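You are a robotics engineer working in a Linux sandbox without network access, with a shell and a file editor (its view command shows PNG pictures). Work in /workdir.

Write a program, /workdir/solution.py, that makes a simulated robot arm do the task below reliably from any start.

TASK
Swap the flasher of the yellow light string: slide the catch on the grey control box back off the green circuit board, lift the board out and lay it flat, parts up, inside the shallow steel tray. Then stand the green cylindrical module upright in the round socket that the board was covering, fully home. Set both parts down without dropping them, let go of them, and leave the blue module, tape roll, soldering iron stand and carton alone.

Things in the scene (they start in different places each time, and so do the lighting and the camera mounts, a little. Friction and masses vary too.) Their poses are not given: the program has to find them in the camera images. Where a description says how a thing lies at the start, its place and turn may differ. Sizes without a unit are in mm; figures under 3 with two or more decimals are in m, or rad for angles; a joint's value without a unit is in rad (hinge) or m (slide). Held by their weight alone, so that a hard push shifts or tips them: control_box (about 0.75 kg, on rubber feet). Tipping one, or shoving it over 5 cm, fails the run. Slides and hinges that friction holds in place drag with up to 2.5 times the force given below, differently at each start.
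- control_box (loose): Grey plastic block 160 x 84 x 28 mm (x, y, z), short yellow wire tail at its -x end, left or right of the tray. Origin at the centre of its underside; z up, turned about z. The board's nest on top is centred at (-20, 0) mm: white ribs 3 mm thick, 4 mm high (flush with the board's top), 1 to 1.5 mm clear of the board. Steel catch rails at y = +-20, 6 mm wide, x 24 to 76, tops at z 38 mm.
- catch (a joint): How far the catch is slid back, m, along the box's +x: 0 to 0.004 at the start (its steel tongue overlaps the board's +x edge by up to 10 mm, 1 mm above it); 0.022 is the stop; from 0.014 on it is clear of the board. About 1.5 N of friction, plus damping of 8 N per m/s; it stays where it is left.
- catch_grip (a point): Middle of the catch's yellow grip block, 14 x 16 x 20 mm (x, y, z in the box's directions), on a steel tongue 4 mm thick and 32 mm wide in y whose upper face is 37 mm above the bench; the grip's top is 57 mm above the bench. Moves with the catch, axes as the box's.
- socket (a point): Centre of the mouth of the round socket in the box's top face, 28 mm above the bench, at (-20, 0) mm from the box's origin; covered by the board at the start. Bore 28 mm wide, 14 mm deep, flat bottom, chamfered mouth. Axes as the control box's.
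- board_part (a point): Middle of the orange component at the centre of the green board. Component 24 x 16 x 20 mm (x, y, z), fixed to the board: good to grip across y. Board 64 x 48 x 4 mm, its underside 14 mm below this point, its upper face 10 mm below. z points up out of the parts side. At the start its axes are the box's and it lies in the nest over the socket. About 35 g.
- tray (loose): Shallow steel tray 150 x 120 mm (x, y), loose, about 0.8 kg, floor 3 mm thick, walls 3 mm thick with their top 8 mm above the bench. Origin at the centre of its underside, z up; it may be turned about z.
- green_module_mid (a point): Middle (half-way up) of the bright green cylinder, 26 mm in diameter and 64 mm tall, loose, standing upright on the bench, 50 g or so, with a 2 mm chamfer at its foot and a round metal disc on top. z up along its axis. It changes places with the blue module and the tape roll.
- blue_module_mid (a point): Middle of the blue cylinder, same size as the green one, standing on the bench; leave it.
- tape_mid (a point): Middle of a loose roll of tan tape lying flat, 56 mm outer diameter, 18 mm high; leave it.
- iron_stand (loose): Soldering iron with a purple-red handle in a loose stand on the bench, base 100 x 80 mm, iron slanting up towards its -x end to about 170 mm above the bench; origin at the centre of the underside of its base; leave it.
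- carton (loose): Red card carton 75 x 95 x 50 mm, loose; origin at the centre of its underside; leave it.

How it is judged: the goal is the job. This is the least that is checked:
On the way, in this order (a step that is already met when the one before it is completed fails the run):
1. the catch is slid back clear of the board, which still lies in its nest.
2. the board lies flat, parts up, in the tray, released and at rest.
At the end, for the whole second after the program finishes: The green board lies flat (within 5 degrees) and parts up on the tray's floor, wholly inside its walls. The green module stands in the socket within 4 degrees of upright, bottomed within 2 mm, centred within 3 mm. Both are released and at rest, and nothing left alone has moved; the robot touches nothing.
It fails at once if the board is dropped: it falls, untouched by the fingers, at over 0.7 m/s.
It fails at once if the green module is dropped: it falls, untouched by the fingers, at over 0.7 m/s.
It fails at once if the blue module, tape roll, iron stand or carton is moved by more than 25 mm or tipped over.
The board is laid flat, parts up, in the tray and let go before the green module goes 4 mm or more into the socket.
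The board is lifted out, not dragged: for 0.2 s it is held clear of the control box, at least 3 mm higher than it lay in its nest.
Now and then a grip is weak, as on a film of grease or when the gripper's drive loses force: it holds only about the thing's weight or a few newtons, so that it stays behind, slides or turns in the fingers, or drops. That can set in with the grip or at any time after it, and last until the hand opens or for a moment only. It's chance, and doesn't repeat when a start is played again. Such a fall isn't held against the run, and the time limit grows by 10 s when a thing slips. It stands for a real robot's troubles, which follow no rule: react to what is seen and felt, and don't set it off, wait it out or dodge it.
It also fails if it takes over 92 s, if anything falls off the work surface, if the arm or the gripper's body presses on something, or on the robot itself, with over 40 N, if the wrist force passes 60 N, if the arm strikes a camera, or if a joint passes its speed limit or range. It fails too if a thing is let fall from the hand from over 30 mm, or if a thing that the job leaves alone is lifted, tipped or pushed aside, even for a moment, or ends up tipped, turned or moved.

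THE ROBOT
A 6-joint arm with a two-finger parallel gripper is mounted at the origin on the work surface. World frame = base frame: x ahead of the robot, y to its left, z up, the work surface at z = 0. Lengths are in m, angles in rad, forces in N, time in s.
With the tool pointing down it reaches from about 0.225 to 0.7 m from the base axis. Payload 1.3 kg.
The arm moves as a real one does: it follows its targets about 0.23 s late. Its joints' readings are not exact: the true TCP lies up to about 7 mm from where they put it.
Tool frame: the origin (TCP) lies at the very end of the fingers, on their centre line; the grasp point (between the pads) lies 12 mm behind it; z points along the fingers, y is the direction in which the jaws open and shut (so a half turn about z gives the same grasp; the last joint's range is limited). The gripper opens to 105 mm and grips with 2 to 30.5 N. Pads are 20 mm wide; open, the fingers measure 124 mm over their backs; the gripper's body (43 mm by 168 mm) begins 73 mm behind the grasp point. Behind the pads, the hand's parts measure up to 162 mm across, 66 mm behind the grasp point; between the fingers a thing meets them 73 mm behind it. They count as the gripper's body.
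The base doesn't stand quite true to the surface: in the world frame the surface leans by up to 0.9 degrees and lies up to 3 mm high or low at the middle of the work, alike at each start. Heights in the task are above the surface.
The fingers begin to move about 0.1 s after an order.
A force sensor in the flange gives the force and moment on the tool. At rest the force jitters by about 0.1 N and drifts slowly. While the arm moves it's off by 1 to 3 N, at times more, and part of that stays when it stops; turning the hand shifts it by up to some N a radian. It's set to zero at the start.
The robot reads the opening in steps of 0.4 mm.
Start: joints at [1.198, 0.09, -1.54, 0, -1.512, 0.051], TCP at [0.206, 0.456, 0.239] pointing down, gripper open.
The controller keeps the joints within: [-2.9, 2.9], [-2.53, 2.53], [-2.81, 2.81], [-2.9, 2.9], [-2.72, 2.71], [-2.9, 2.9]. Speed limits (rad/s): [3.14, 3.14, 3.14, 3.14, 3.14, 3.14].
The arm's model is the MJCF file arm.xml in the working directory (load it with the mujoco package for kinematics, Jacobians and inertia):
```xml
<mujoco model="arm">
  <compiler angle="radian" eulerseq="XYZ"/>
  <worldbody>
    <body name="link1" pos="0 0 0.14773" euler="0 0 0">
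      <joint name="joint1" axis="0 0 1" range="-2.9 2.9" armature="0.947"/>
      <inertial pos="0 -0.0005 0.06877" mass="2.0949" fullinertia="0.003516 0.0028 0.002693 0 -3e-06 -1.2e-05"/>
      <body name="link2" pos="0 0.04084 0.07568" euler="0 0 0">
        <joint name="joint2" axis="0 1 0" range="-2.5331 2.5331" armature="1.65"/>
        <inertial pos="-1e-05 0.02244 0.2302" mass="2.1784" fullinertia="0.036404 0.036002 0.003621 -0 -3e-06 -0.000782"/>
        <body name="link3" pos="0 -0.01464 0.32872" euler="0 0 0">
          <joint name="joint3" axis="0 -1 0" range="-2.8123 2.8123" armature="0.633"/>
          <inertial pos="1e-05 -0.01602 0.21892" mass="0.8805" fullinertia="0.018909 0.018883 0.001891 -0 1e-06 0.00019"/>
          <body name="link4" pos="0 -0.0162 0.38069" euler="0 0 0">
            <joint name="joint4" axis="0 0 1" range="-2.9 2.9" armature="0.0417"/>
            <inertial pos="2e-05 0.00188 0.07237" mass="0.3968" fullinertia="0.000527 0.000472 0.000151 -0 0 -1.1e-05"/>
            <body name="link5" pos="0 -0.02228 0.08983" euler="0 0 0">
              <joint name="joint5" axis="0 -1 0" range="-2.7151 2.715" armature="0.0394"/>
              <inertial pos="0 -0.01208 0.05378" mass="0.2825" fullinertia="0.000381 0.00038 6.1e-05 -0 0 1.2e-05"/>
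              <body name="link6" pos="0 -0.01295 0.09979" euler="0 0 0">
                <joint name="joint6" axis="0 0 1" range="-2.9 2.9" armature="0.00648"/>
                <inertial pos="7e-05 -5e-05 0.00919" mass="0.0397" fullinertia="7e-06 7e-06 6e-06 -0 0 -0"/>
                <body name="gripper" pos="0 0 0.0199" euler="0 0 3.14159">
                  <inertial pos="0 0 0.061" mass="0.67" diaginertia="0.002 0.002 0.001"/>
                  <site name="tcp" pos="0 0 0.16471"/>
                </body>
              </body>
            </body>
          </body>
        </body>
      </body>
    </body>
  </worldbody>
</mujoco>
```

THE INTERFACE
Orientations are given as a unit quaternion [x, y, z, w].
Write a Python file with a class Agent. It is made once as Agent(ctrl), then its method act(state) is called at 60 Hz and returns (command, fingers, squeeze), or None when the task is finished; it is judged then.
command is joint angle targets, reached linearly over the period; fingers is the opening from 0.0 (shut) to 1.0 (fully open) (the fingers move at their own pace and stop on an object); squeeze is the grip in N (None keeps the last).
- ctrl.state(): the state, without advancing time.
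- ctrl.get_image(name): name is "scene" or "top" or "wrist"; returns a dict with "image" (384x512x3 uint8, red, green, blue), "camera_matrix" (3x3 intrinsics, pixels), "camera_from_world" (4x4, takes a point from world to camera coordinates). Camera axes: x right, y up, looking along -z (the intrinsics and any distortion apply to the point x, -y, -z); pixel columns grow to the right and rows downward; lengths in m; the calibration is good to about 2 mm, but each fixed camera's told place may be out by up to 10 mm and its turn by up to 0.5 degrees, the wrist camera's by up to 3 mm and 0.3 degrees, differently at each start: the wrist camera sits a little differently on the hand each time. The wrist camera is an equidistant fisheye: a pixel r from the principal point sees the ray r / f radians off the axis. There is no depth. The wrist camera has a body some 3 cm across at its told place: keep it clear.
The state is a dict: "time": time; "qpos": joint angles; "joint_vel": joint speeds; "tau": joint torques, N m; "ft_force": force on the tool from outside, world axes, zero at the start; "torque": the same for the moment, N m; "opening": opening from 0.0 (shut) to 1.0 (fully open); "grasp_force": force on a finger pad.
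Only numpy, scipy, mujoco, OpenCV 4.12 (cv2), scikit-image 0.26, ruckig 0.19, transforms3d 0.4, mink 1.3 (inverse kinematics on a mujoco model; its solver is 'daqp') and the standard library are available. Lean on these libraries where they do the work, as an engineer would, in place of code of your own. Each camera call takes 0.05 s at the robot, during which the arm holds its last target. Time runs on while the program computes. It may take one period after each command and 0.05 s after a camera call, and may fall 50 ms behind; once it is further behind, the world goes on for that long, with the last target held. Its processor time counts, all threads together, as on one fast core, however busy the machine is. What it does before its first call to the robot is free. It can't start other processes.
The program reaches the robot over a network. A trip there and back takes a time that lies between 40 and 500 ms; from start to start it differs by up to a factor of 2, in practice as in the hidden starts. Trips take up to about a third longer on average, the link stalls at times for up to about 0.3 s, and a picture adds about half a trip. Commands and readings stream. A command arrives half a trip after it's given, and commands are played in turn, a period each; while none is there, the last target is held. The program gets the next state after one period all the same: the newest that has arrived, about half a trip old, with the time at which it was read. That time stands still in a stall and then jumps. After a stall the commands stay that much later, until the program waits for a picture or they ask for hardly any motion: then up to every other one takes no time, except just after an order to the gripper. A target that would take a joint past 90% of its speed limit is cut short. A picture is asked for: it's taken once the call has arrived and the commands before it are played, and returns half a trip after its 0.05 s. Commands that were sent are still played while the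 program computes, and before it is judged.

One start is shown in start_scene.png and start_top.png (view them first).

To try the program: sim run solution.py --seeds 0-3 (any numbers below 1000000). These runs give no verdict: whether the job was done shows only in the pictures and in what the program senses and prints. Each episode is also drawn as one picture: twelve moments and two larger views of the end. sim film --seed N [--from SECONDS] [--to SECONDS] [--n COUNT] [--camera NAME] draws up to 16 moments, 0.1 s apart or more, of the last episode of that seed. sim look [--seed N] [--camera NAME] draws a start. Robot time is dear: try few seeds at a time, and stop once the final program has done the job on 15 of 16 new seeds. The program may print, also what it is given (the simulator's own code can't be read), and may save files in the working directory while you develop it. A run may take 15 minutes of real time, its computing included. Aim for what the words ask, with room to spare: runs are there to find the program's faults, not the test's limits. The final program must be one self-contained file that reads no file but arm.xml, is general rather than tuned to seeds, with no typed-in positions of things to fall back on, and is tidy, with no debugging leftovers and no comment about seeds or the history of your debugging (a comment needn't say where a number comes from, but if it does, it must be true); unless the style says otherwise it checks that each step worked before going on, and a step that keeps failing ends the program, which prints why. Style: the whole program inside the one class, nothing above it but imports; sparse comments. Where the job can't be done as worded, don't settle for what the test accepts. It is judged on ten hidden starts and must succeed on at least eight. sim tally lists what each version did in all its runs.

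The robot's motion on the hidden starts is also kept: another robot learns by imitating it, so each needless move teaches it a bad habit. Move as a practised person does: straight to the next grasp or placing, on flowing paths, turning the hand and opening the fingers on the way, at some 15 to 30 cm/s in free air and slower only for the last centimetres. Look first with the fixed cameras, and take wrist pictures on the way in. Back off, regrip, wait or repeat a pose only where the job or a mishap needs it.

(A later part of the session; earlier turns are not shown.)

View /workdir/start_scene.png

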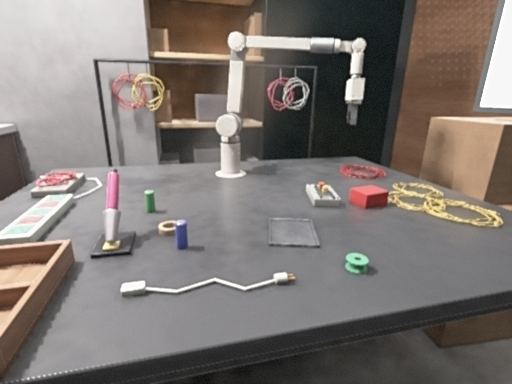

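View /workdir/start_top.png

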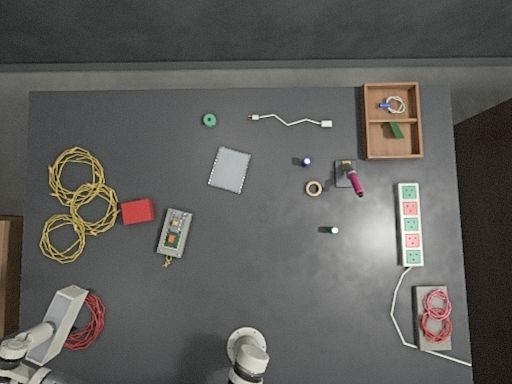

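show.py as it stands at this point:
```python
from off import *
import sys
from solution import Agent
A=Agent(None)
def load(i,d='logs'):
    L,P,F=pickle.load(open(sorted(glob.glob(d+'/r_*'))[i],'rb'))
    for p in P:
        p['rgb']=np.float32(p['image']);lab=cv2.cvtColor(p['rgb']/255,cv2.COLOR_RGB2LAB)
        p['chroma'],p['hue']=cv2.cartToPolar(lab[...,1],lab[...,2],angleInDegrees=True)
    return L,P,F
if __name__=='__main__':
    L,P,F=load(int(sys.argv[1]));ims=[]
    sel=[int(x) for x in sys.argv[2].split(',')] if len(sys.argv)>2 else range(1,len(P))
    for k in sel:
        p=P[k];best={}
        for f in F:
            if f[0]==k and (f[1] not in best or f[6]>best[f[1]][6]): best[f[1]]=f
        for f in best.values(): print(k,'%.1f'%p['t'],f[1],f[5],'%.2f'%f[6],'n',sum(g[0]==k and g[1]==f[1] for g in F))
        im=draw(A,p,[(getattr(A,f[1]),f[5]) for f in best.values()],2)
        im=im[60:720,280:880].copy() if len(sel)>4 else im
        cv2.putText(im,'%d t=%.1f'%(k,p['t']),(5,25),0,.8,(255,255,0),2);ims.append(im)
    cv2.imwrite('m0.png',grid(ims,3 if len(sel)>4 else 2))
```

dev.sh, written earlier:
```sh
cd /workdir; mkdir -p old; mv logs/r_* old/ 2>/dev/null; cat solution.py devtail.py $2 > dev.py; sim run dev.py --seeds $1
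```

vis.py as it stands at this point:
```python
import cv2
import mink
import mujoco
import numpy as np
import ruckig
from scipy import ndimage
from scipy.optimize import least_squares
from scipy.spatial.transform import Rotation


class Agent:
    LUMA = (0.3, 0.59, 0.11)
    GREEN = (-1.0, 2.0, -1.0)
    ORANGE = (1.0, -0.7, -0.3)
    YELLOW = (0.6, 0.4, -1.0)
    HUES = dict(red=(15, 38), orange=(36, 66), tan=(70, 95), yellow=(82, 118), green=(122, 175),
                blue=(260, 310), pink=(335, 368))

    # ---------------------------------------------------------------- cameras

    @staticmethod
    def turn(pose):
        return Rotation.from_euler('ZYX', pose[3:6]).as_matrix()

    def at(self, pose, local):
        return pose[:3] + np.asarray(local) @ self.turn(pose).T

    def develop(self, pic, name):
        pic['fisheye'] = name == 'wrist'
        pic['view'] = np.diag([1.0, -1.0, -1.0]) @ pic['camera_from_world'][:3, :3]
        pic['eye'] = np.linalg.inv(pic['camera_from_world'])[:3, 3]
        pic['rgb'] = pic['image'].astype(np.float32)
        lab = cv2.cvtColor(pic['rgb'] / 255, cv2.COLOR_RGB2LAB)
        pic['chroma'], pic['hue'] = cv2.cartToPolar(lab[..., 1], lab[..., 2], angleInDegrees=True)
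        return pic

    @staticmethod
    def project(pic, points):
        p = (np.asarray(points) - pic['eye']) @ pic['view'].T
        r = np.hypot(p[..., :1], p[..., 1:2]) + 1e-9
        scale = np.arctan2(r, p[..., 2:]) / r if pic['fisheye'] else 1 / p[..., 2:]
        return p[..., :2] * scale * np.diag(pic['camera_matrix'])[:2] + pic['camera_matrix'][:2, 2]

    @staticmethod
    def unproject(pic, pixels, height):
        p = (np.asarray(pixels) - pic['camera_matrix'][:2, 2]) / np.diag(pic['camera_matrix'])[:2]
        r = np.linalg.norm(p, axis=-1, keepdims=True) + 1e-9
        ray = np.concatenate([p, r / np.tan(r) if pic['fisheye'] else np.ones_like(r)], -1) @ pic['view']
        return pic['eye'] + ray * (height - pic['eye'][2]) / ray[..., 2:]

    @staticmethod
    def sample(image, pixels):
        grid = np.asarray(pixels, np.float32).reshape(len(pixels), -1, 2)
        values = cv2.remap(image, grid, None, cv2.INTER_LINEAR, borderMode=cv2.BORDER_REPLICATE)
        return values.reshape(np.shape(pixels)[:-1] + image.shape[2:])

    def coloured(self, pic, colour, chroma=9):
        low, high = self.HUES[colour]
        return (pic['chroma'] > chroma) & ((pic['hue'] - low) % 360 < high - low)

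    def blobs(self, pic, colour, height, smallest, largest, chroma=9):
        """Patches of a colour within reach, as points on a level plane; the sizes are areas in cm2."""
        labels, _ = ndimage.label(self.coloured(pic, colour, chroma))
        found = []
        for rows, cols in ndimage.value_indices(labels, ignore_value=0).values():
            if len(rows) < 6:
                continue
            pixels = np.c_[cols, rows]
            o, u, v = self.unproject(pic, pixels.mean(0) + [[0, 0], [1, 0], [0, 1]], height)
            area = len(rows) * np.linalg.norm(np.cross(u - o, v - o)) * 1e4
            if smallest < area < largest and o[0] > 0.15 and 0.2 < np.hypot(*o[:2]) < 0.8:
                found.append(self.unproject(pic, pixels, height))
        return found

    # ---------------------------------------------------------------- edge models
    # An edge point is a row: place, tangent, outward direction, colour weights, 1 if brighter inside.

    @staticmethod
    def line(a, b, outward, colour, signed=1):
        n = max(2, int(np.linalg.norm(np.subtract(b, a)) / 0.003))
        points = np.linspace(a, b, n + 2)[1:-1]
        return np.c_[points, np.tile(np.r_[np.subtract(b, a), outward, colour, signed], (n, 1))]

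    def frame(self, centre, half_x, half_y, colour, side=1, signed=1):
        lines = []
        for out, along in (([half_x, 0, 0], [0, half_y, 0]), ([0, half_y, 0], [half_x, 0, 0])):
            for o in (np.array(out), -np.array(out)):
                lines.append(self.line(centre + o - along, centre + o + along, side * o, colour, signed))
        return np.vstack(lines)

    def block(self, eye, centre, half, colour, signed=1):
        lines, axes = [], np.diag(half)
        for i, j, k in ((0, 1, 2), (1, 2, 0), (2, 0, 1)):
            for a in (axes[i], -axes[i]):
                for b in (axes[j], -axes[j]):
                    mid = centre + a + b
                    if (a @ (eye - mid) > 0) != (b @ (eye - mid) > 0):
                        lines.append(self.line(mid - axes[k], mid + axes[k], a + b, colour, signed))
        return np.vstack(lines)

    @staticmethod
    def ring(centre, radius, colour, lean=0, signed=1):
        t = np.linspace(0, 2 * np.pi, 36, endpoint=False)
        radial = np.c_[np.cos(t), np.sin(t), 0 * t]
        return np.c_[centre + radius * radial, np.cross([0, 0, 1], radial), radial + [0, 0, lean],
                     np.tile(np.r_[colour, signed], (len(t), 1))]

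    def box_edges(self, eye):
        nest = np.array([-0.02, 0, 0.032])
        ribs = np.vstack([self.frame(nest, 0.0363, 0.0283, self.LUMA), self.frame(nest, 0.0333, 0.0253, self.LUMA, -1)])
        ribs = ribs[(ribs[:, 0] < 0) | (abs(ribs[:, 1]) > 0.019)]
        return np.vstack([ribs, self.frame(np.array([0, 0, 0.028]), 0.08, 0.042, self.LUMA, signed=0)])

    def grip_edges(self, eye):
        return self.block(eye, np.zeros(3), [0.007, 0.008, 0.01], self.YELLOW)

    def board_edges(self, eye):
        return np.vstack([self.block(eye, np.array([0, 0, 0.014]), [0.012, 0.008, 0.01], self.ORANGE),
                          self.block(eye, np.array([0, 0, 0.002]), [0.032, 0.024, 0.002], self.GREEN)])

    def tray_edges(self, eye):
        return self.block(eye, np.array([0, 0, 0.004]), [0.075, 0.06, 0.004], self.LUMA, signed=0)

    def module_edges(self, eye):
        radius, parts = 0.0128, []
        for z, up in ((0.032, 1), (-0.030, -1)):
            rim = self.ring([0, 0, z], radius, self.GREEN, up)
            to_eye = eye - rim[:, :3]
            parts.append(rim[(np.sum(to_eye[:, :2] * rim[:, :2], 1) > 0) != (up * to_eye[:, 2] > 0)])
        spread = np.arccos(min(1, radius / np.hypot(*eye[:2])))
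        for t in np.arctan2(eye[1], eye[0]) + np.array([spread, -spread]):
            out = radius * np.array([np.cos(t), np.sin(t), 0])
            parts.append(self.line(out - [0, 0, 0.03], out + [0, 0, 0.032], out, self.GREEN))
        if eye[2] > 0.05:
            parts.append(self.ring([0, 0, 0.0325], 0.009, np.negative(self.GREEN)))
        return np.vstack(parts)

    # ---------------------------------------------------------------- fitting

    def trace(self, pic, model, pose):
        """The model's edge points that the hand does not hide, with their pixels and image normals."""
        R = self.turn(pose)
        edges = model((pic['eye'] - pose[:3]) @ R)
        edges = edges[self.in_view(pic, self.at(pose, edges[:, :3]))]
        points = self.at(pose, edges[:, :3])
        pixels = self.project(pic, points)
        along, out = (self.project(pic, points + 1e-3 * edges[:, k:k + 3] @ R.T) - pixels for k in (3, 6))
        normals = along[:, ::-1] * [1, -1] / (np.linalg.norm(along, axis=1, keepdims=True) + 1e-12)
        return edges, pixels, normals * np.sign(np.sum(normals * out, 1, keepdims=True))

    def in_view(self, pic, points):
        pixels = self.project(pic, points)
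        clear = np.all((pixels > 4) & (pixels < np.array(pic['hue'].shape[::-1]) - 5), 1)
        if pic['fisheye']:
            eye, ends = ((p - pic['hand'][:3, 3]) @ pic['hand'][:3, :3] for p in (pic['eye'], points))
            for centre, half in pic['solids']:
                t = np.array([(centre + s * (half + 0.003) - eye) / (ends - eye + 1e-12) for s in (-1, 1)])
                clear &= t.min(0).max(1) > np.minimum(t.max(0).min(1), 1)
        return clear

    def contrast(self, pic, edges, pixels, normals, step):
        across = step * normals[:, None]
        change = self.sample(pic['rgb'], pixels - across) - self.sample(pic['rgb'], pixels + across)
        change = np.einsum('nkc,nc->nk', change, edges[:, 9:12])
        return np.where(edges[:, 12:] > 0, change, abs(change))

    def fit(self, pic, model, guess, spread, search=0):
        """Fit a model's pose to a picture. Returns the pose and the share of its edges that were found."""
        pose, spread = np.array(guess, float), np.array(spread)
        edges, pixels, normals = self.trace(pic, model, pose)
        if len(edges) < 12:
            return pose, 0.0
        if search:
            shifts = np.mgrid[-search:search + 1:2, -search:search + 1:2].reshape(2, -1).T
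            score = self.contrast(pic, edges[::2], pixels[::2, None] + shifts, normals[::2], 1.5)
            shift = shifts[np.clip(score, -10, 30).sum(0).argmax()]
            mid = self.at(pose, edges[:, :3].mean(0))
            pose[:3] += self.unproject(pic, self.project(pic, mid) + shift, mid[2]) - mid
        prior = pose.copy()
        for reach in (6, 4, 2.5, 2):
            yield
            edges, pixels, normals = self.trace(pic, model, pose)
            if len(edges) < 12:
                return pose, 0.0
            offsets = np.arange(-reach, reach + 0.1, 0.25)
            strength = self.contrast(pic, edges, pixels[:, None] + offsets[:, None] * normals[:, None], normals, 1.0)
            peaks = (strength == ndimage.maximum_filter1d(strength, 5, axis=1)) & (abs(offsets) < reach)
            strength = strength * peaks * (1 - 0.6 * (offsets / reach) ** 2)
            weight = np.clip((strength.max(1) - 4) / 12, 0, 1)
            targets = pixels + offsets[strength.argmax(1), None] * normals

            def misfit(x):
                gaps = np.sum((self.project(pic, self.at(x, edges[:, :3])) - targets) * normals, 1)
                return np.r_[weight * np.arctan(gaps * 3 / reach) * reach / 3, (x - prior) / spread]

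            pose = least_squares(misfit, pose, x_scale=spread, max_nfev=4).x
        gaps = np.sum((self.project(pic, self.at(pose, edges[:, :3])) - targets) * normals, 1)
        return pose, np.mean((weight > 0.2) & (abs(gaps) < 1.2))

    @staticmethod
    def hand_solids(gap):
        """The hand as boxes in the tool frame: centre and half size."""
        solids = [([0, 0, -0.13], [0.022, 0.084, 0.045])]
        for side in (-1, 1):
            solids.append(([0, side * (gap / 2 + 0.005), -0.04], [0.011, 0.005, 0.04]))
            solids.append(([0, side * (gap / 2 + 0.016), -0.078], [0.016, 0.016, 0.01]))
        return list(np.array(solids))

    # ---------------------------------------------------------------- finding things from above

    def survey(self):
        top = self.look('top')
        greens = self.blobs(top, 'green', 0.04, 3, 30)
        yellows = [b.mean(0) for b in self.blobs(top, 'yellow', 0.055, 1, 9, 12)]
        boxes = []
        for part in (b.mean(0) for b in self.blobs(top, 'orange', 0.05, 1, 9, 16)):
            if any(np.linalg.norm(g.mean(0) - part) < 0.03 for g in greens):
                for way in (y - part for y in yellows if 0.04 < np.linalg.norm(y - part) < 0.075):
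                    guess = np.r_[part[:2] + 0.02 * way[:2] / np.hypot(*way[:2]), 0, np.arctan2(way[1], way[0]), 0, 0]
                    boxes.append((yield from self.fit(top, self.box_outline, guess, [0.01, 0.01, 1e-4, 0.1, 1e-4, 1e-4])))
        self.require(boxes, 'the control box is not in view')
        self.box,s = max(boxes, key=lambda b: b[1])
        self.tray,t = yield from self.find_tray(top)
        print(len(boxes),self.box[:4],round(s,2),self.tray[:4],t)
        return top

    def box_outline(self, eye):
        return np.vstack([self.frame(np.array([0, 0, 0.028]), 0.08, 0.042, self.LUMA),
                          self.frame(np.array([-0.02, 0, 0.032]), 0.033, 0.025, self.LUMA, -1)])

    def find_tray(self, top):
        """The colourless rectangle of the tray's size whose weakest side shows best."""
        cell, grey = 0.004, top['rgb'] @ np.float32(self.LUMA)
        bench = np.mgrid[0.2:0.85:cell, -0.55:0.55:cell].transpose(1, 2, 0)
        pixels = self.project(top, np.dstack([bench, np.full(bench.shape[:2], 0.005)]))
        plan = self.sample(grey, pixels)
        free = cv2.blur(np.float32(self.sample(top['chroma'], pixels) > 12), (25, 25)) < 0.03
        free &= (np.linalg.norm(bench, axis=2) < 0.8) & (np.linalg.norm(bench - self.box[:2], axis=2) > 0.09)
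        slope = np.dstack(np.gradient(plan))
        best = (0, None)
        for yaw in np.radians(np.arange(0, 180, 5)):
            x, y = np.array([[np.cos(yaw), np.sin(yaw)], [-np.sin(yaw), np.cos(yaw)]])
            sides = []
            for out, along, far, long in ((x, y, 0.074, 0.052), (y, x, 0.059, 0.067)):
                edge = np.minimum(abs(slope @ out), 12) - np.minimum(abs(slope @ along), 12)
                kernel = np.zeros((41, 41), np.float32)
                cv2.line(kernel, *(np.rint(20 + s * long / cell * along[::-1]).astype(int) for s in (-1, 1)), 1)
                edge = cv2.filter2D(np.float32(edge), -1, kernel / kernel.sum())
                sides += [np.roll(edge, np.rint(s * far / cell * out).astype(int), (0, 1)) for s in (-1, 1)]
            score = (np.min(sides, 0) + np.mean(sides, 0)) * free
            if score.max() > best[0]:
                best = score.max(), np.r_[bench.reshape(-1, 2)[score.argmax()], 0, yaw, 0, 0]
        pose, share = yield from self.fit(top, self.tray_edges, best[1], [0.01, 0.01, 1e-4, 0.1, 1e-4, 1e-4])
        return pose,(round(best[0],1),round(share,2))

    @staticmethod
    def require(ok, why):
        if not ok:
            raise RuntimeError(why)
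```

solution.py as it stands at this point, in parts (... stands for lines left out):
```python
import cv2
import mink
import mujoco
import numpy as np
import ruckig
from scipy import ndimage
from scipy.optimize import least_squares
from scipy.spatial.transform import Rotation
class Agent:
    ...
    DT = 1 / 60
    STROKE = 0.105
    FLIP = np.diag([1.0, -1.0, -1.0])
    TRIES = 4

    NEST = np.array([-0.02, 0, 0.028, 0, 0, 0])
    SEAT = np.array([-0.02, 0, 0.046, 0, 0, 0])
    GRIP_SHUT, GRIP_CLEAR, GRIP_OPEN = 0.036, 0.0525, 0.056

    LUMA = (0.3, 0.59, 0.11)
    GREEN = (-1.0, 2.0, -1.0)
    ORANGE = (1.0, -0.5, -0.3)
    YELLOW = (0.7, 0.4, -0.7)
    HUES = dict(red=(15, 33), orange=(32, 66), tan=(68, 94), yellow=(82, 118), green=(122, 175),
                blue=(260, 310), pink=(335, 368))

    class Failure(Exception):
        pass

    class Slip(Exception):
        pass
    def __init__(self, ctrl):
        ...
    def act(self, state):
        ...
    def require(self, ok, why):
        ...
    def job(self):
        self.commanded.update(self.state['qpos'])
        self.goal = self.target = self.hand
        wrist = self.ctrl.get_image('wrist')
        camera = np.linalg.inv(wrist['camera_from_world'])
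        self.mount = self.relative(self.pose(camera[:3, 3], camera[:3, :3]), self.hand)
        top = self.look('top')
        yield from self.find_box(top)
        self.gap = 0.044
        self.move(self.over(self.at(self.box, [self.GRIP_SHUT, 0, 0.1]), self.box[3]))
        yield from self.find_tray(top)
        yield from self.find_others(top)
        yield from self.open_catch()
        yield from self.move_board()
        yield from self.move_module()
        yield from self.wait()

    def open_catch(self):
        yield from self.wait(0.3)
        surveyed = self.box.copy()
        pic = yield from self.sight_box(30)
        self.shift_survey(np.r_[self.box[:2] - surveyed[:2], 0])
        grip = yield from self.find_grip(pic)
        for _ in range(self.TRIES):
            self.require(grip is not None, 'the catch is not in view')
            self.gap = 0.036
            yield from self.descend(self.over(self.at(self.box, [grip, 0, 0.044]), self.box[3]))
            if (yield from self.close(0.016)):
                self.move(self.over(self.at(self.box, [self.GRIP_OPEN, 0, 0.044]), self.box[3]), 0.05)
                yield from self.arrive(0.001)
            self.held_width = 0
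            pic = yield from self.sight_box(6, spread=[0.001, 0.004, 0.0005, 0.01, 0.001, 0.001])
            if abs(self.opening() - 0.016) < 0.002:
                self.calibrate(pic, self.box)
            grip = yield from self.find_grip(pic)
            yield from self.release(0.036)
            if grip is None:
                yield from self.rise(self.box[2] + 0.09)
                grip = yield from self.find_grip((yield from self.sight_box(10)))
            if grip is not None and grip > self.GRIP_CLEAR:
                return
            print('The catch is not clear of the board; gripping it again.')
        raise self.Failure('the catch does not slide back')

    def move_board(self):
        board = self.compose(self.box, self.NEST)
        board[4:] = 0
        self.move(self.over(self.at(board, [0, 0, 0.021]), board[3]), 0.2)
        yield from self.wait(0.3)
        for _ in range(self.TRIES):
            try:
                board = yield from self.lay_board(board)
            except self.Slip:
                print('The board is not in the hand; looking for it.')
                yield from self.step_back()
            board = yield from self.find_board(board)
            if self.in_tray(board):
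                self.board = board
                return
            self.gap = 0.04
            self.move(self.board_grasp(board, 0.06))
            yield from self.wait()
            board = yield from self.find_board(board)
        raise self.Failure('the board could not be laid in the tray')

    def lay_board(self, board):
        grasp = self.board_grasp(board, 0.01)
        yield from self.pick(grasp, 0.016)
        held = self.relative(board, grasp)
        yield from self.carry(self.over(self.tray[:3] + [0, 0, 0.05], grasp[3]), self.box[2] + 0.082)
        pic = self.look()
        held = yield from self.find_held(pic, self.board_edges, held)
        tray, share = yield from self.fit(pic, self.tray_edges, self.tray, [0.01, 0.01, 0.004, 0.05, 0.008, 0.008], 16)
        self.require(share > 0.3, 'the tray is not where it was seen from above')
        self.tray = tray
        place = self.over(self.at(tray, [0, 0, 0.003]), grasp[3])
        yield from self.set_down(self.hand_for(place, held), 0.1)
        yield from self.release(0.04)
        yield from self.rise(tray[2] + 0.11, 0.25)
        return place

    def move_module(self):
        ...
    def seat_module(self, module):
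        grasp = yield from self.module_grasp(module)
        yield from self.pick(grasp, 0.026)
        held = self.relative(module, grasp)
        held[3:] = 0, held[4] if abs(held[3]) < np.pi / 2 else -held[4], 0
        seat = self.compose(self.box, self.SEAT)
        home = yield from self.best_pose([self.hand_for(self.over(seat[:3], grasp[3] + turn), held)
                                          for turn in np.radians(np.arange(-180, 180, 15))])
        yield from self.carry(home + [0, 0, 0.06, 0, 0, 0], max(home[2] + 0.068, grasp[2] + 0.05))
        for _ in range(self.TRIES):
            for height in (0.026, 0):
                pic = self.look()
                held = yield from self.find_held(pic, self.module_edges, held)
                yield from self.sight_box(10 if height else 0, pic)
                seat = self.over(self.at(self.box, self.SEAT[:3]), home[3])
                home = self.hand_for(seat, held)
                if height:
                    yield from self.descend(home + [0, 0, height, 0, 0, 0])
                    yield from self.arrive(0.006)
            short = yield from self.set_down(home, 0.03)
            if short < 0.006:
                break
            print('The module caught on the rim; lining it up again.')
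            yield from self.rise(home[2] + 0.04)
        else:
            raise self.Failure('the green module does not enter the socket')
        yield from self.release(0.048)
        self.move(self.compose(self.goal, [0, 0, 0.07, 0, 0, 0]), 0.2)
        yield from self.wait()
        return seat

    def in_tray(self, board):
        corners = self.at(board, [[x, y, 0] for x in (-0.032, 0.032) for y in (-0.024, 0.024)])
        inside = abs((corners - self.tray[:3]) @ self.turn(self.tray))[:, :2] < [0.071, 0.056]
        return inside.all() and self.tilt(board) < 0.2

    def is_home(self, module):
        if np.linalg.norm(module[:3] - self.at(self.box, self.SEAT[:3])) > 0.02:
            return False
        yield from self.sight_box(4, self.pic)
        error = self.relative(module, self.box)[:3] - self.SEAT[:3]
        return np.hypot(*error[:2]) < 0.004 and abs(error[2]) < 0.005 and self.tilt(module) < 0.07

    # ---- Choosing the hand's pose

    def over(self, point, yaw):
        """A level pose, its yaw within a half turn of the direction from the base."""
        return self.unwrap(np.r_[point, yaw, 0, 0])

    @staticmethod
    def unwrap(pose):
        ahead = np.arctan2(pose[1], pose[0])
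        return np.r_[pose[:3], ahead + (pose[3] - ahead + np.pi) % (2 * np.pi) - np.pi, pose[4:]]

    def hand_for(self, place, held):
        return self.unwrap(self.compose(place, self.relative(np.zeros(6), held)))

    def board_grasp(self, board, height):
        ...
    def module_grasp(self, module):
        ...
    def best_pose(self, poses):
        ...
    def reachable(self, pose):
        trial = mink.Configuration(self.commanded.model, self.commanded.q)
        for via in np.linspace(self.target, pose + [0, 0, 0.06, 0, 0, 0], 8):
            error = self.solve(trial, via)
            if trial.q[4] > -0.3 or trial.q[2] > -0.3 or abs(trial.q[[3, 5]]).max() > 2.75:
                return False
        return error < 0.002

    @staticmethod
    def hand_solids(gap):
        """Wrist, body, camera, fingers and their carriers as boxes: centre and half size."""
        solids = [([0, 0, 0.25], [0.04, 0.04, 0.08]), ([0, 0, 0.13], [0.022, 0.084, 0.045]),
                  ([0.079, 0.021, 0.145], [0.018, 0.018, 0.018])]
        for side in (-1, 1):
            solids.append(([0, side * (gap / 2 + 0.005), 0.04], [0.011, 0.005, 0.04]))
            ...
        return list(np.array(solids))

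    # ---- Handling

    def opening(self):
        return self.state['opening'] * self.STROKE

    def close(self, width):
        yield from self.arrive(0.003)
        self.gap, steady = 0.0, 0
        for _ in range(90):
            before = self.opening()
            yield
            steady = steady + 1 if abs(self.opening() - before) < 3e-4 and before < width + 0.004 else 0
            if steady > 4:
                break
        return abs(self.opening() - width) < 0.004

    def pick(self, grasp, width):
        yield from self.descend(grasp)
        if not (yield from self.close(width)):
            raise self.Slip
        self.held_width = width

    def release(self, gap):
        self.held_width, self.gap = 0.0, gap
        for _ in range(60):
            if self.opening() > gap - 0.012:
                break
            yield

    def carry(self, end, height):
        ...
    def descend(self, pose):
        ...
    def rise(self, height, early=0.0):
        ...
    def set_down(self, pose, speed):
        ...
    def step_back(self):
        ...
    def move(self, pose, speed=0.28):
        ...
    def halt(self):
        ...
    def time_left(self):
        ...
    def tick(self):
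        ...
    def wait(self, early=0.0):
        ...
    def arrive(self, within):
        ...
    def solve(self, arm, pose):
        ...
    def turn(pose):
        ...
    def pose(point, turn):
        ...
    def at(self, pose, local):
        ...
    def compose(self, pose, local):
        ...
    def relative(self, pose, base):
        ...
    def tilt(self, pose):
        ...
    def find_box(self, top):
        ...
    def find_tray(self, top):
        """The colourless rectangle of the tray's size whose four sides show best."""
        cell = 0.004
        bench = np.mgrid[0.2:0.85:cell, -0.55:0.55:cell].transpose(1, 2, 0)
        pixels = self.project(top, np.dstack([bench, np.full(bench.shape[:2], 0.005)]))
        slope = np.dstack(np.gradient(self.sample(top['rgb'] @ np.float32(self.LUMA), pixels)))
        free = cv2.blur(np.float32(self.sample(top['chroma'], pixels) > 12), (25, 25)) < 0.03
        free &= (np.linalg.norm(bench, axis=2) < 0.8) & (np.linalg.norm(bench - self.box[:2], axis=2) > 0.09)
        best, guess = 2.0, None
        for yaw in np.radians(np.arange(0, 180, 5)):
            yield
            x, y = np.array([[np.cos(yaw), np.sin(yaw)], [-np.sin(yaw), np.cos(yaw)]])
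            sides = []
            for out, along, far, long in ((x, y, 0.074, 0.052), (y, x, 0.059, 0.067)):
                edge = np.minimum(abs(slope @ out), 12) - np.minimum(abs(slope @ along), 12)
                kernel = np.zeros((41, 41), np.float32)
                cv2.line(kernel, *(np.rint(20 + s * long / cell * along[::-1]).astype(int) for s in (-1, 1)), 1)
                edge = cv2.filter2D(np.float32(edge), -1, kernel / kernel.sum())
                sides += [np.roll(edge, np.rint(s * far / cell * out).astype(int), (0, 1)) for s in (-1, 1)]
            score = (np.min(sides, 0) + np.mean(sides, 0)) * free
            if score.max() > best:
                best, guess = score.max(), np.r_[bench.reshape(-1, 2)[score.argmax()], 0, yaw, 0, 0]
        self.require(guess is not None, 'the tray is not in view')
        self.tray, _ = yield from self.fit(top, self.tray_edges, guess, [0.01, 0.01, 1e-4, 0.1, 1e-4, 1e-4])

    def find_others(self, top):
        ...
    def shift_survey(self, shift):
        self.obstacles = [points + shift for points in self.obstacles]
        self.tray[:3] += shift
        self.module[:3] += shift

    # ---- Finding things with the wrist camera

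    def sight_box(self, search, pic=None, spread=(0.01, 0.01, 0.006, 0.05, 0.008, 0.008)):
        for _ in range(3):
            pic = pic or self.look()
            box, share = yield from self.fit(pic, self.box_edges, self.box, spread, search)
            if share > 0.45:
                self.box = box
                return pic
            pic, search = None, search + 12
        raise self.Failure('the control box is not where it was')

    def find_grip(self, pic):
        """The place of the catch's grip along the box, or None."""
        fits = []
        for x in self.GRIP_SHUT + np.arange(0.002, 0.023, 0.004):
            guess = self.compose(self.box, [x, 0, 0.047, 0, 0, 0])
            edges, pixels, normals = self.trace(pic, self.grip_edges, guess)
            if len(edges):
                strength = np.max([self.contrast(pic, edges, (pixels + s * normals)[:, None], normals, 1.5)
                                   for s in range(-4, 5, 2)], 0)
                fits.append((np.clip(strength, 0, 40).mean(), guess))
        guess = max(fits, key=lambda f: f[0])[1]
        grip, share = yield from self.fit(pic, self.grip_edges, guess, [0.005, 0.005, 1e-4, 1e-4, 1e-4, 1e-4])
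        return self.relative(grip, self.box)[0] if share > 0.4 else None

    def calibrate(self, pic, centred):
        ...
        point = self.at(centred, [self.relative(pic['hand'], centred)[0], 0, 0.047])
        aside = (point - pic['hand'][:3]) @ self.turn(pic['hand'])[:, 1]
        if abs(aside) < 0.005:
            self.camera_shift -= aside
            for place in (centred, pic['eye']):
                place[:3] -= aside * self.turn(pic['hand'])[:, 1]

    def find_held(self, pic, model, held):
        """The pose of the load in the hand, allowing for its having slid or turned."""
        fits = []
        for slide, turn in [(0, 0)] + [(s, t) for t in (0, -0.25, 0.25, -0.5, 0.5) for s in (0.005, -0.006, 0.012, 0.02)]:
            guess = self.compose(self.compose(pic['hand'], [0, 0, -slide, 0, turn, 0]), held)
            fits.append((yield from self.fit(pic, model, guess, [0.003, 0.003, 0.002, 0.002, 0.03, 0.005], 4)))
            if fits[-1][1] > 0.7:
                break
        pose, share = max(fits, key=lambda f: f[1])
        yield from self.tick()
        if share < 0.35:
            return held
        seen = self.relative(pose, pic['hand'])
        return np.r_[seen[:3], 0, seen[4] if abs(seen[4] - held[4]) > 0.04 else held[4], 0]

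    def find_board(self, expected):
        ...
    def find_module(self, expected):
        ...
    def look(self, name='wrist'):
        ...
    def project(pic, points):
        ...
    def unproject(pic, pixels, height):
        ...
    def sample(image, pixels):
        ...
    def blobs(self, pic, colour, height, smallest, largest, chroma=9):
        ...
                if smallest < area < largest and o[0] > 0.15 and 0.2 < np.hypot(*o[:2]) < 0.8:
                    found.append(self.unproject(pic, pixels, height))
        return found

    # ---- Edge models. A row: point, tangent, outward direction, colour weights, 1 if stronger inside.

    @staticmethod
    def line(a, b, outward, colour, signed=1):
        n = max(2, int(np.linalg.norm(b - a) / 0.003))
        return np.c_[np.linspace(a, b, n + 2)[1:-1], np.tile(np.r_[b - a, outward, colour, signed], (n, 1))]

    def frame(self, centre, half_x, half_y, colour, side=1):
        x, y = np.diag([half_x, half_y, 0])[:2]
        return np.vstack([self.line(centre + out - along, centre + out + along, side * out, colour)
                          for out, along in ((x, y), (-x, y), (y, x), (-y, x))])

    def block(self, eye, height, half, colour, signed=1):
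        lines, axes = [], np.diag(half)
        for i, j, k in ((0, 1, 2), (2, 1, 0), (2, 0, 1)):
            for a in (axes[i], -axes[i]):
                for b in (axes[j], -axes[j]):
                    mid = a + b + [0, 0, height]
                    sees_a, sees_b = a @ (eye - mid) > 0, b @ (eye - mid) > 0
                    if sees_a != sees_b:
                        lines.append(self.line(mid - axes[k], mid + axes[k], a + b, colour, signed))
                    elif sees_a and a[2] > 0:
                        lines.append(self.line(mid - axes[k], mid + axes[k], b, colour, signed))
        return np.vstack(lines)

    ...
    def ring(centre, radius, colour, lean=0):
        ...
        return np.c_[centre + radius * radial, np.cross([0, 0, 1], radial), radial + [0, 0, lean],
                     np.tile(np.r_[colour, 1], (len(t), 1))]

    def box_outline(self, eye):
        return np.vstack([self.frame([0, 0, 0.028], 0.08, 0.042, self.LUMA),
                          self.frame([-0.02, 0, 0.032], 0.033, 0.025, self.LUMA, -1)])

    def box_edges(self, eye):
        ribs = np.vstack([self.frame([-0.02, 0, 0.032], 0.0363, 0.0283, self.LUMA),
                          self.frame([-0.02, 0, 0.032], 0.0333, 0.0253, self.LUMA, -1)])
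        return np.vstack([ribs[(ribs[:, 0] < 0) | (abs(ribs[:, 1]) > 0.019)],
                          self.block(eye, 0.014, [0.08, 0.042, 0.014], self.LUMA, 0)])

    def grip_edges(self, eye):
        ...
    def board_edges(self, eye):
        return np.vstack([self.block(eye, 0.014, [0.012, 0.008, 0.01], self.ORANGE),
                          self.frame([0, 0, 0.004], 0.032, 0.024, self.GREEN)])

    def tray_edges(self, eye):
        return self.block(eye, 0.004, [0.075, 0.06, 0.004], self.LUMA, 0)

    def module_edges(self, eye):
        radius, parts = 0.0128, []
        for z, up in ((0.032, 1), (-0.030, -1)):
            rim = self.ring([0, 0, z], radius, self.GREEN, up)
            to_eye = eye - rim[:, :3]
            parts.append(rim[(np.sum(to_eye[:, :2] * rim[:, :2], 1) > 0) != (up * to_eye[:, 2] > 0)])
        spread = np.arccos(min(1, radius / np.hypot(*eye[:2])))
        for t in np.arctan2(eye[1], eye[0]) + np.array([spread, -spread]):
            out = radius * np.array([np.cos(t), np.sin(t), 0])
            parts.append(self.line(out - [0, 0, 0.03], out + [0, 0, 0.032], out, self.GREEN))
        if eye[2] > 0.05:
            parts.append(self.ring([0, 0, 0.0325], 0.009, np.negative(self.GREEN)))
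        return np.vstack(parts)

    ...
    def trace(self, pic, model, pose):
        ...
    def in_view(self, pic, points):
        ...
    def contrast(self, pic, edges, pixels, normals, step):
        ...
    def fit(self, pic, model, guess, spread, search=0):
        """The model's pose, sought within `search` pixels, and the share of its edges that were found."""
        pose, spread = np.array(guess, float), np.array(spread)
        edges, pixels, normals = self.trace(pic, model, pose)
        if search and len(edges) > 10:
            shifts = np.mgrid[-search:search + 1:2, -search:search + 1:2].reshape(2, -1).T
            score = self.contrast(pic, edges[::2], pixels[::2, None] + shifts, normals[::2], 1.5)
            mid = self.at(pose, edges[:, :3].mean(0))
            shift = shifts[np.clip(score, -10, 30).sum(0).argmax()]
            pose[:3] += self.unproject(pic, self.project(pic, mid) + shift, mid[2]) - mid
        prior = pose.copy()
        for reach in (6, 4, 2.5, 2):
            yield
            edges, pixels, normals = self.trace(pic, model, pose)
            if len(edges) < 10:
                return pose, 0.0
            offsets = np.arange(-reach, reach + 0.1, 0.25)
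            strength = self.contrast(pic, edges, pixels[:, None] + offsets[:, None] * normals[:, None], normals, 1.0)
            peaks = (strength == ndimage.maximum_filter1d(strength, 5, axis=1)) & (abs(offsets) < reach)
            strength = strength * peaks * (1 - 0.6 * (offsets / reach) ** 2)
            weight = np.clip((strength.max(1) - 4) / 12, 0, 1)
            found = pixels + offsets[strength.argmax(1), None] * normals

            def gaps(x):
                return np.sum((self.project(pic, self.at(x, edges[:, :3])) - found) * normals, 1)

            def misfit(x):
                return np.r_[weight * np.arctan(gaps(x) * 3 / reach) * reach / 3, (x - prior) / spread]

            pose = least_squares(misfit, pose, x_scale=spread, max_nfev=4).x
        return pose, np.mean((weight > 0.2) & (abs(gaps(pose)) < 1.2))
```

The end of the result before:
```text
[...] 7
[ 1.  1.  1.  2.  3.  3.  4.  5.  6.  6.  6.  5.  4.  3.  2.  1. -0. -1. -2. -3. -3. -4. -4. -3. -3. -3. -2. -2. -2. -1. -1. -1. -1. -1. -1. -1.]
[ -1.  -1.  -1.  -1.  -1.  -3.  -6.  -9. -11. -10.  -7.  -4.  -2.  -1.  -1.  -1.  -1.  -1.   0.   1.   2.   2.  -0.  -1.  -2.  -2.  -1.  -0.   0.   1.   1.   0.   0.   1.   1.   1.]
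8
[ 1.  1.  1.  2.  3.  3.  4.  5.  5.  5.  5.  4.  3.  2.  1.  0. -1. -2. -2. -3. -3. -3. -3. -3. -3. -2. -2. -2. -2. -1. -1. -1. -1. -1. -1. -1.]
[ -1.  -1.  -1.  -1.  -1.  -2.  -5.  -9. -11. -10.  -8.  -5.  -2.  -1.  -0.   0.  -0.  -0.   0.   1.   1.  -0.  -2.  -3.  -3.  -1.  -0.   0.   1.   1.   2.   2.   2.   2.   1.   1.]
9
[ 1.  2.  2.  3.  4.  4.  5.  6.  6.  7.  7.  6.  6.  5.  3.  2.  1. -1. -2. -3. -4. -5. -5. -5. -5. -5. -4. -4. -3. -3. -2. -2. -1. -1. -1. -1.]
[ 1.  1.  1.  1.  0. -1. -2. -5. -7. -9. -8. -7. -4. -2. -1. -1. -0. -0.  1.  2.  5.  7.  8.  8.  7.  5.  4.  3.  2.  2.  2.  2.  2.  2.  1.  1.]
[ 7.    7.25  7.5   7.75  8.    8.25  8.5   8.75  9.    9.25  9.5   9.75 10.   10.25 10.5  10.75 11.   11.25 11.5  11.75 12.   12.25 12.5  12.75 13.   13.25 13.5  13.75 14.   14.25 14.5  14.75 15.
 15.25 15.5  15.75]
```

```bash
cd /workdir; cat > t10.py <<'E'
import pickle,glob,numpy as np
from scipy.optimize import least_squares
from scipy.signal import lfilter
np.set_printoptions(precision=3,suppress=True)
log,pics=pickle.load(open(sorted(glob.glob('logs/e_*'))[-1],'rb'))
log=log[:800]
t=np.array([l[0]['time'] for l in log]);q=np.array([l[0]['qpos'] for l in log]);c=np.array([l[2] for l in log])
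tt=np.arange(0,t[-1],1/240)
# command i is issued at its own state time; after a picture the state is fresh
for j in range(6):
    def sim(p):
        u=np.interp(tt-p[0],t+1/60,c[:,j])-c[0,j]
        for tau in p[1:]:
            a=np.exp(-1/240/tau);u=lfilter([1-a],[1,-a],u)
        return np.interp(t,tt,u)+c[0,j]-q[:,j]
    m=t>7
    r=least_squares(lambda p:sim(p)[m],[.1,.1,.03],bounds=(1e-3,1));print(j,r.x,r.x.sum(),np.std(r.fun)*1000,np.ptp(c[:,j]))
E
python t10.py
```

```text
0 [0.183 0.145 0.001] 0.32947382227205413 6.33154797039697 1.5808161643224063
1 [0.106 0.091 0.091] 0.2875468874248765 7.723913766314042 0.9774505293251322
2 [0.112 0.114 0.072] 0.29814496245021754 9.891170938431895 1.272604020700534
3 [0.1  0.1  0.03] 0.23 0.010965318340249868 1.4769270377094507e-09
4 [0.071 0.14  0.086] 0.2964954695996763 5.878619621050311 0.5099169438459843
5 [0.167 0.157 0.001] 0.3252082934226743 6.286268031184709 0.746008342961602
```

```bash
cd /workdir; cat > p1.py <<'E'
import re
s=open('solution.py').read()
def rep(a,b,n=1):
    global s
    assert s.count(a)>=1,a
    s=s.replace(a,b)
def between(a,b,new):
    global s
    i=s.index(a);j=s.index(b,i);s=s[:i]+new+s[j:]
rep("GRIP_SHUT, GRIP_CLEAR, GRIP_OPEN = 0.036, 0.0525, 0.056","CATCH_GRIP = np.array([0.036, 0, 0.046])")
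rep("[self.GRIP_SHUT, 0, 0.1]","self.CATCH_GRIP + [0, 0, 0.055]")
rep("    YELLOW = (0.7, 0.4, -0.7)\n","    YELLOW = (0.7, 0.4, -0.7)\n    METAL = (1.5, -1.2, 0.5)\n")
between("        grip = yield from self.find_grip(pic)\n        for","    def move_board",'''        slid = yield from self.find_catch(pic)
        for _ in range(self.TRIES):
            self.gap = 0.036
            yield from self.descend(self.over(self.at(self.box, self.CATCH_GRIP + [slid, 0, 0]), self.box[3]))
            if (yield from self.close(0.016)):
                self.move(self.over(self.at(self.box, self.CATCH_GRIP + [0.0205, 0, 0]), self.box[3]), 0.06)
                yield from self.arrive(0.003)
            pic, centred = self.look(), abs(self.opening() - 0.016) < 0.002
            self.gap = 0.036
            yield from self.sight_box(6, pic, [0.001, 0.004, 0.0002, 0.005, 0.001, 0.001])
            if centred:
                self.calibrate(pic)
            slid = yield from self.find_catch(pic)
            yield from self.release(0.036)
            if slid > 0.016:
                return
            print('The catch is not clear of the board; gripping it again.')
        raise self.Failure('the catch does not slide back')

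''')
rep("held = yield from self.find_held(pic, self.board_edges, held)\n","held = yield from self.find_held(pic, self.board_edges, held)\n        pic['solids'].append((held[:3], np.array([0.032, 0.024, 0.004])))\n")
rep("held = yield from self.find_held(pic, self.module_edges, held)\n","held = yield from self.find_held(pic, self.module_edges, held)\n                pic['solids'].append((held[:3], abs(self.turn(held)) @ [0.013, 0.013, 0.032]))\n")
rep("                    yield from self.arrive(0.006)\n","                    yield from self.wait(0.05)\n")
rep("""        held = self.relative(module, grasp)
        held[3:] = 0, held[4] if abs(held[3]) < np.pi / 2 else -held[4], 0
""","""        axis = self.turn(module)[:, 2] @ self.turn(grasp) if self.tilt(module) > 0.15 else [0, 0, 1]
        held = np.r_[self.relative(module, grasp)[:3], 0, np.arctan2(axis[0], axis[2]), 0]
""")
rep("held = self.relative(board, grasp)\n","held = np.array([0, 0, -0.01, 0, 0, 0])\n")
rep("[0.01, 0.01, 0.004, 0.05, 0.008, 0.008], 16","[0.01, 0.01, 0.004, 0.05, 0.002, 0.002], 16")
between("    def close(","    def pick",'''    def close(self, width):
        yield from self.arrive(0.008)
        self.gap, steady = 0.0, 0
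        for _ in range(90):
            before = self.opening()
            yield
            steady = steady + 1 if abs(self.opening() - before) < 3e-4 and before < width + 0.004 else 0
            if steady > (1 if self.state['grasp_force'] > self.squeeze / 2 else 6):
                break
        return abs(self.opening() - width) < 0.004

''')
rep("if self.opening() > gap - 0.012:","if self.opening() > gap - 0.019 and self.state['grasp_force'] < 1:")
between("    def sight_box","    def find_held",'''    def sight_box(self, search, pic=None, spread=(0.01, 0.01, 0.006, 0.05, 0.002, 0.002)):
        for _ in range(3):
            pic = pic or self.look()
            box, share = yield from self.fit(pic, self.box_edges, self.box * [1, 1, 1, 1, 0, 0], spread, search)
            if share > 0.45:
                self.box = box
                return pic
            pic, search = None, search + 12
        raise self.Failure('the control box is not where it was')

    def find_catch(self, pic):
        """How far the catch is slid back."""
        slides, scores = np.arange(0, 0.0231, 0.0005), []
        edges, _, normals = self.trace(pic, self.catch_edges, self.compose(self.box, [0.011, 0, 0, 0, 0, 0]))
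        self.require(len(edges) > 3, 'the catch is not in view')
        points = self.at(self.box, edges[:, None, :3] + np.outer(slides, [1, 0, 0]))
        strength = self.contrast(pic, edges, self.project(pic, points), normals, 1.2)
        seen = self.in_view(pic, points.reshape(-1, 3)).reshape(strength.shape)
        scores = ndimage.gaussian_filter1d((np.clip(strength, -20, 50) * seen).sum(0), 1.5)
        yield
        return slides[scores.argmax()]

    def calibrate(self, pic):
        """The jaws centre the catch's grip, which shows how far aside the camera really sits."""
        sideways = self.turn(pic['hand'])[:, 1]
        aside = (self.at(self.box, self.CATCH_GRIP + [0.02, 0, 0]) - pic['hand'][:3]) @ sideways
        if abs(aside) < 0.005:
            self.camera_shift -= aside
            self.box[:3] -= aside * sideways
            pic['eye'] -= aside * sideways

''')
rep("slides, scores = np.arange(0, 0.0231, 0.0005), []","slides = np.arange(0, 0.0231, 0.0005)")
between("    def block(","    @staticmethod\n    def ring",'''    def block(self, eye, centre, half, colour, signed=1):
        """A cuboid's top edges and the feet of its visible sides, except where the two would run together."""
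        lines, (x, y, up) = [], np.diag(half)
        for out, along in ((x, y), (-x, y), (y, x), (-y, x)):
            top, foot = centre + out + up, centre + out - up
            view = (eye - top) / np.linalg.norm(eye - top)
            side = 2 * half[2] * (view @ out) / np.linalg.norm(out) / np.linalg.norm(eye - top)
            if not 0.002 < side < 0.014:
                lines.append(self.line(top - along, top + along, out, colour, signed))
            if side >= 0.014:
                lines.append(self.line(foot - along, foot + along, out - up, colour, signed))
        return np.vstack(lines)

''')
between("    def box_edges","    def module_edges",'''    def box_edges(self, eye):
        parts = [self.block(eye, [0, 0, 0.014], [0.08, 0.042, 0.014], self.LUMA, 0)]
        for side in (-1, 1):
            for centre, half in (([-0.02, side * 0.0268, 0.03], [0.033, 0.0015, 0.002]),
                                 ([-0.02 + side * 0.0348, 0, 0.03], [0.0015, 0.025, 0.002])):
                rib = self.block(eye, centre, half, self.LUMA)
                parts.append(rib[np.linalg.norm(rib[:, 3:6], axis=1) > 0.01])
        return np.vstack(parts)

    def catch_edges(self, eye):
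        """The edges that run across the slide: the grip's top and the two ends of the tongue."""
        edges = ((0.029, 0.007, 0.057, -1, self.YELLOW, 1), (0.043, 0.007, 0.057, 1, self.YELLOW, 1),
                 (0.002, 0.015, 0.037, -1, self.LUMA, 0), (0.052, 0.015, 0.037, 1, self.LUMA, 0))
        return np.vstack([self.line(np.array([x, -y, z]), np.array([x, y, z]), [out, 0, 0], colour, signed, 10)
                          for x, y, z, out, colour, signed in edges])

    def board_edges(self, eye):
        return np.vstack([self.block(eye, [0, 0, 0.014], [0.012, 0.008, 0.01], self.ORANGE),
                          self.frame([0, 0, 0.004], 0.032, 0.024, self.GREEN)])

    def tray_edges(self, eye):
        return np.vstack([self.frame([0, 0, 0.008], 0.075, 0.06, self.LUMA, signed=0),
                          self.frame([0, 0, 0.008], 0.072, 0.057, self.LUMA, signed=0)])

''')
rep("""signed=1):
        n = max(2, int(np.linalg.norm(b - a) / 0.003))""","""signed=1, fewest=2):
        n = max(fewest, int(np.linalg.norm(b - a) / 0.003))""")
rep("colour, side=1):","colour, side=1, signed=1):");rep("side * out, colour)","side * out, colour, signed)")
rep("self.ring([0, 0, 0.0325], 0.009, np.negative(self.GREEN))","self.ring([0, 0, 0.0325], 0.0091, self.METAL)")
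rep("self.fit(top, self.tray_edges, guess","self.fit(top, self.tray_outline, guess")
rep("    def box_edges(self, eye):","    def tray_outline(self, eye):\n        return self.frame([0, 0, 0.008], 0.075, 0.06, self.LUMA, signed=0)\n\n    def box_edges(self, eye):")
rep("""        for reach in (6, 4, 2.5, 2):
            yield
""","""        for reach in (6, 4, 2.5, 2):
            if reach in (6, 2.5):
                yield
""")
open('solution.py','w').write(s)
s=open('devtail.py').read()
between("    def find_grip","    def is_home","""    def find_catch(s,pic):
        r=yield from super().find_catch(pic); print('%.1f catch %.1f'%(s.state['time'],r*1000),'box share %.2f'%s.F[-1][6],'shift %.4f'%s.camera_shift); return r
""")
open('devtail.py','w').write(s)
E
python p1.py; cat > refit.py <<'E'
from show import *
for i in map(int,sys.argv[1].split(',')):
    L,P,F=load(i,*sys.argv[3:])
    for f in F:
        if f[1] in sys.argv[2].split(','):
            p=P[f[0]];p['eye']=f[7];g=f[2].copy();sp=list(f[3])
            if f[1]=='box_edges': g[4:]=0;sp[4:]=[.002,.002]
            r,s=run(A.fit(p,getattr(A,f[1]),g,sp,f[4]));print(i,f[0],f[1],r,'%.2f'%s,'was',((f[5]-r)[:3]*1000).round(1),'%.2f'%f[6])
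            if f[1]=='box_edges': A.box=r;print('   catch',run(A.find_catch(p)))
E
python refit.py 0 box_edges,tray_edges,module_edges,board_edges; bash dev.sh 0-2
```

```text
0 0 tray_edges [ 0.6183 -0.1304  0.      1.8513  0.     -0.    ] 0.96 was [ 0.5 -0.  -0. ] 1.00
0 1 box_edges [ 0.6016  0.254  -0.0018  0.087   0.0003  0.0002] 0.91 was [0.  0.2 0. ] 0.90
   catch 0.0035
0 2 box_edges [ 0.6024  0.2548 -0.0013  0.0834  0.001  -0.0002] 0.94 was [-0.3 -0.1 -0.1] 0.74
   catch 0.0195
0 3 box_edges [ 0.6024  0.2546 -0.0005  0.0803  0.0009 -0.    ] 0.96 was [-0.6 -0.1 -1.1] 0.94
   catch 0.0195
0 4 board_edges [ 0.6083 -0.0745  0.0699  0.0814  0.0164 -0.0004] 0.90 was [-0. -0.  0.] 0.90
0 4 tray_edges [ 0.6145 -0.1206 -0.0036  1.8646  0.0045 -0.0159] 0.89 was [-1.4  0.2 -3.5] 0.93
0 5 board_edges [ 0.6132 -0.1205 -0.0037  0.078   0.0214  0.0095] 0.97 was [0.  0.  0.1] 0.90
0 6 module_edges [ 0.5155 -0.2287  0.0239  0.      0.0167  0.0136] 0.96 was [-0.1 -0.  -0.3] 0.97
0 7 module_edges [ 0.5744  0.1853  0.118  -0.9651  0.0158  0.0094] 0.98 was [ 0.4 -0.2  0.6] 0.93
0 7 box_edges [ 0.5998  0.2539 -0.0018  0.0794  0.0002  0.0015] 0.82 was [-0.1  0.4 -0.7] 0.83
   catch 0.0195
0 8 module_edges [ 0.5801  0.2513  0.074  -0.965   0.0149 -0.0006] 0.93 was [ 0.3 -0.1  0.6] 0.94
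0 8 box_edges [ 0.6009  0.2543 -0.0023  0.0846  0.0001 -0.0001] 0.88 was [-0.2  0.8 -0.6] 0.75
   catch 0.0195
0 9 module_edges [ 0.5807  0.2537  0.0429 -0.9647  0.0315 -0.0028] 0.82 was [ 0.2 -0.2  0.7] 0.84
0 9 box_edges [ 0.6009  0.2542 -0.0023  0.084   0.0002  0.0003] 0.96 was [-0.   0.4 -0.4] 0.94
   catch 0.019
seed 0: ran (24.97 s, 0.07 s of it while the program computed)
  peaks (forces smoothed over 0.04 s; joint_speed as a share of its limit): {'wrist_N': 7.49, 'joint_speed': 0.2}
  printed:
    2.8 catch 3.0 box share 0.94 shift 0.0000
    4.8 catch 18.0 box share 0.88 shift 0.0004
    8.1 held [-0.0015 -0.0007 -0.0111  0.      0.      0.    ] share 0.79
    9.5 set_down short -0.0 mm
    The module is not in the hand; looking for it.
    home False [ 0.1228 -0.2403 -0.0133  0.4201  0.0279  0.0177]
    20.5 held [ 0.0008  0.0007 -0.0061  0.      0.0463  0.    ] share 0.82
    21.2 held [ 0.0009  0.0005 -0.0059  0.      0.0463  0.    ] share 0.78
    22.5 set_down short 4.1 mm
    home True [ 0.0008 -0.0001  0.002  -0.6933  0.0259 -0.0097]
    Done: the board lies in the tray and the green module is home.
seed 1: ran (19.66 s, 0.07 s of it while the program computed)
  peaks (forces smoothed over 0.04 s; joint_speed as a share of its limit): {'wrist_N': 7.22, 'joint_speed': 0.3}
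  printed:
    2.5 catch 3.0 box share 0.95 shift 0.0000
    4.5 catch 18.5 box share 0.88 shift -0.0025
    7.4 held [-0.0012 -0.0002 -0.0104  0.      0.      0.    ] share 0.90
    8.5 set_down short 3.3 mm
    15.0 held [ 0.0013  0.0002 -0.0045  0.      0.      0.    ] share 0.97
    15.8 held [ 0.0016  0.0001 -0.0042  0.      0.      0.    ] share 0.97
    17.2 set_down short 2.2 mm
    home True [-0.0001 -0.0008  0.0006  0.5164  0.0144 -0.0004]
    Done: the board lies in the tray and the green module is home.
seed 2: ran (19.95 s, 0.07 s of it while the program computed)
  peaks (forces smoothed over 0.04 s; joint_speed as a share of its limit): {'wrist_N': 10.35, 'joint_speed': 0.29}
  printed:
    2.6 catch 2.5 box share 0.93 shift 0.0000
    4.7 catch 18.0 box share 0.78 shift -0.0001
    7.7 held [-0.0012 -0.0003 -0.011   0.      0.      0.    ] share 0.90
    9.2 set_down short -0.4 mm
    15.2 held [ 0.0003  0.0001 -0.0061  0.      0.      0.    ] share 1.00
    15.9 held [ 0.0003 -0.0002 -0.0063  0.      0.      0.    ] share 0.90
    17.5 set_down short 1.2 mm
    home True [-0.001  -0.0004 -0.0013  0.0035  0.0342  0.0027]
    Done: the board lies in the tray and the green module is home.
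seed 0 drawn, picture: /workdir/pics/film_29_0.png
seed 1 drawn, picture: /workdir/pics/film_29_1.png
seed 2 drawn, picture: /workdir/pics/film_29_2.png
3 run
```

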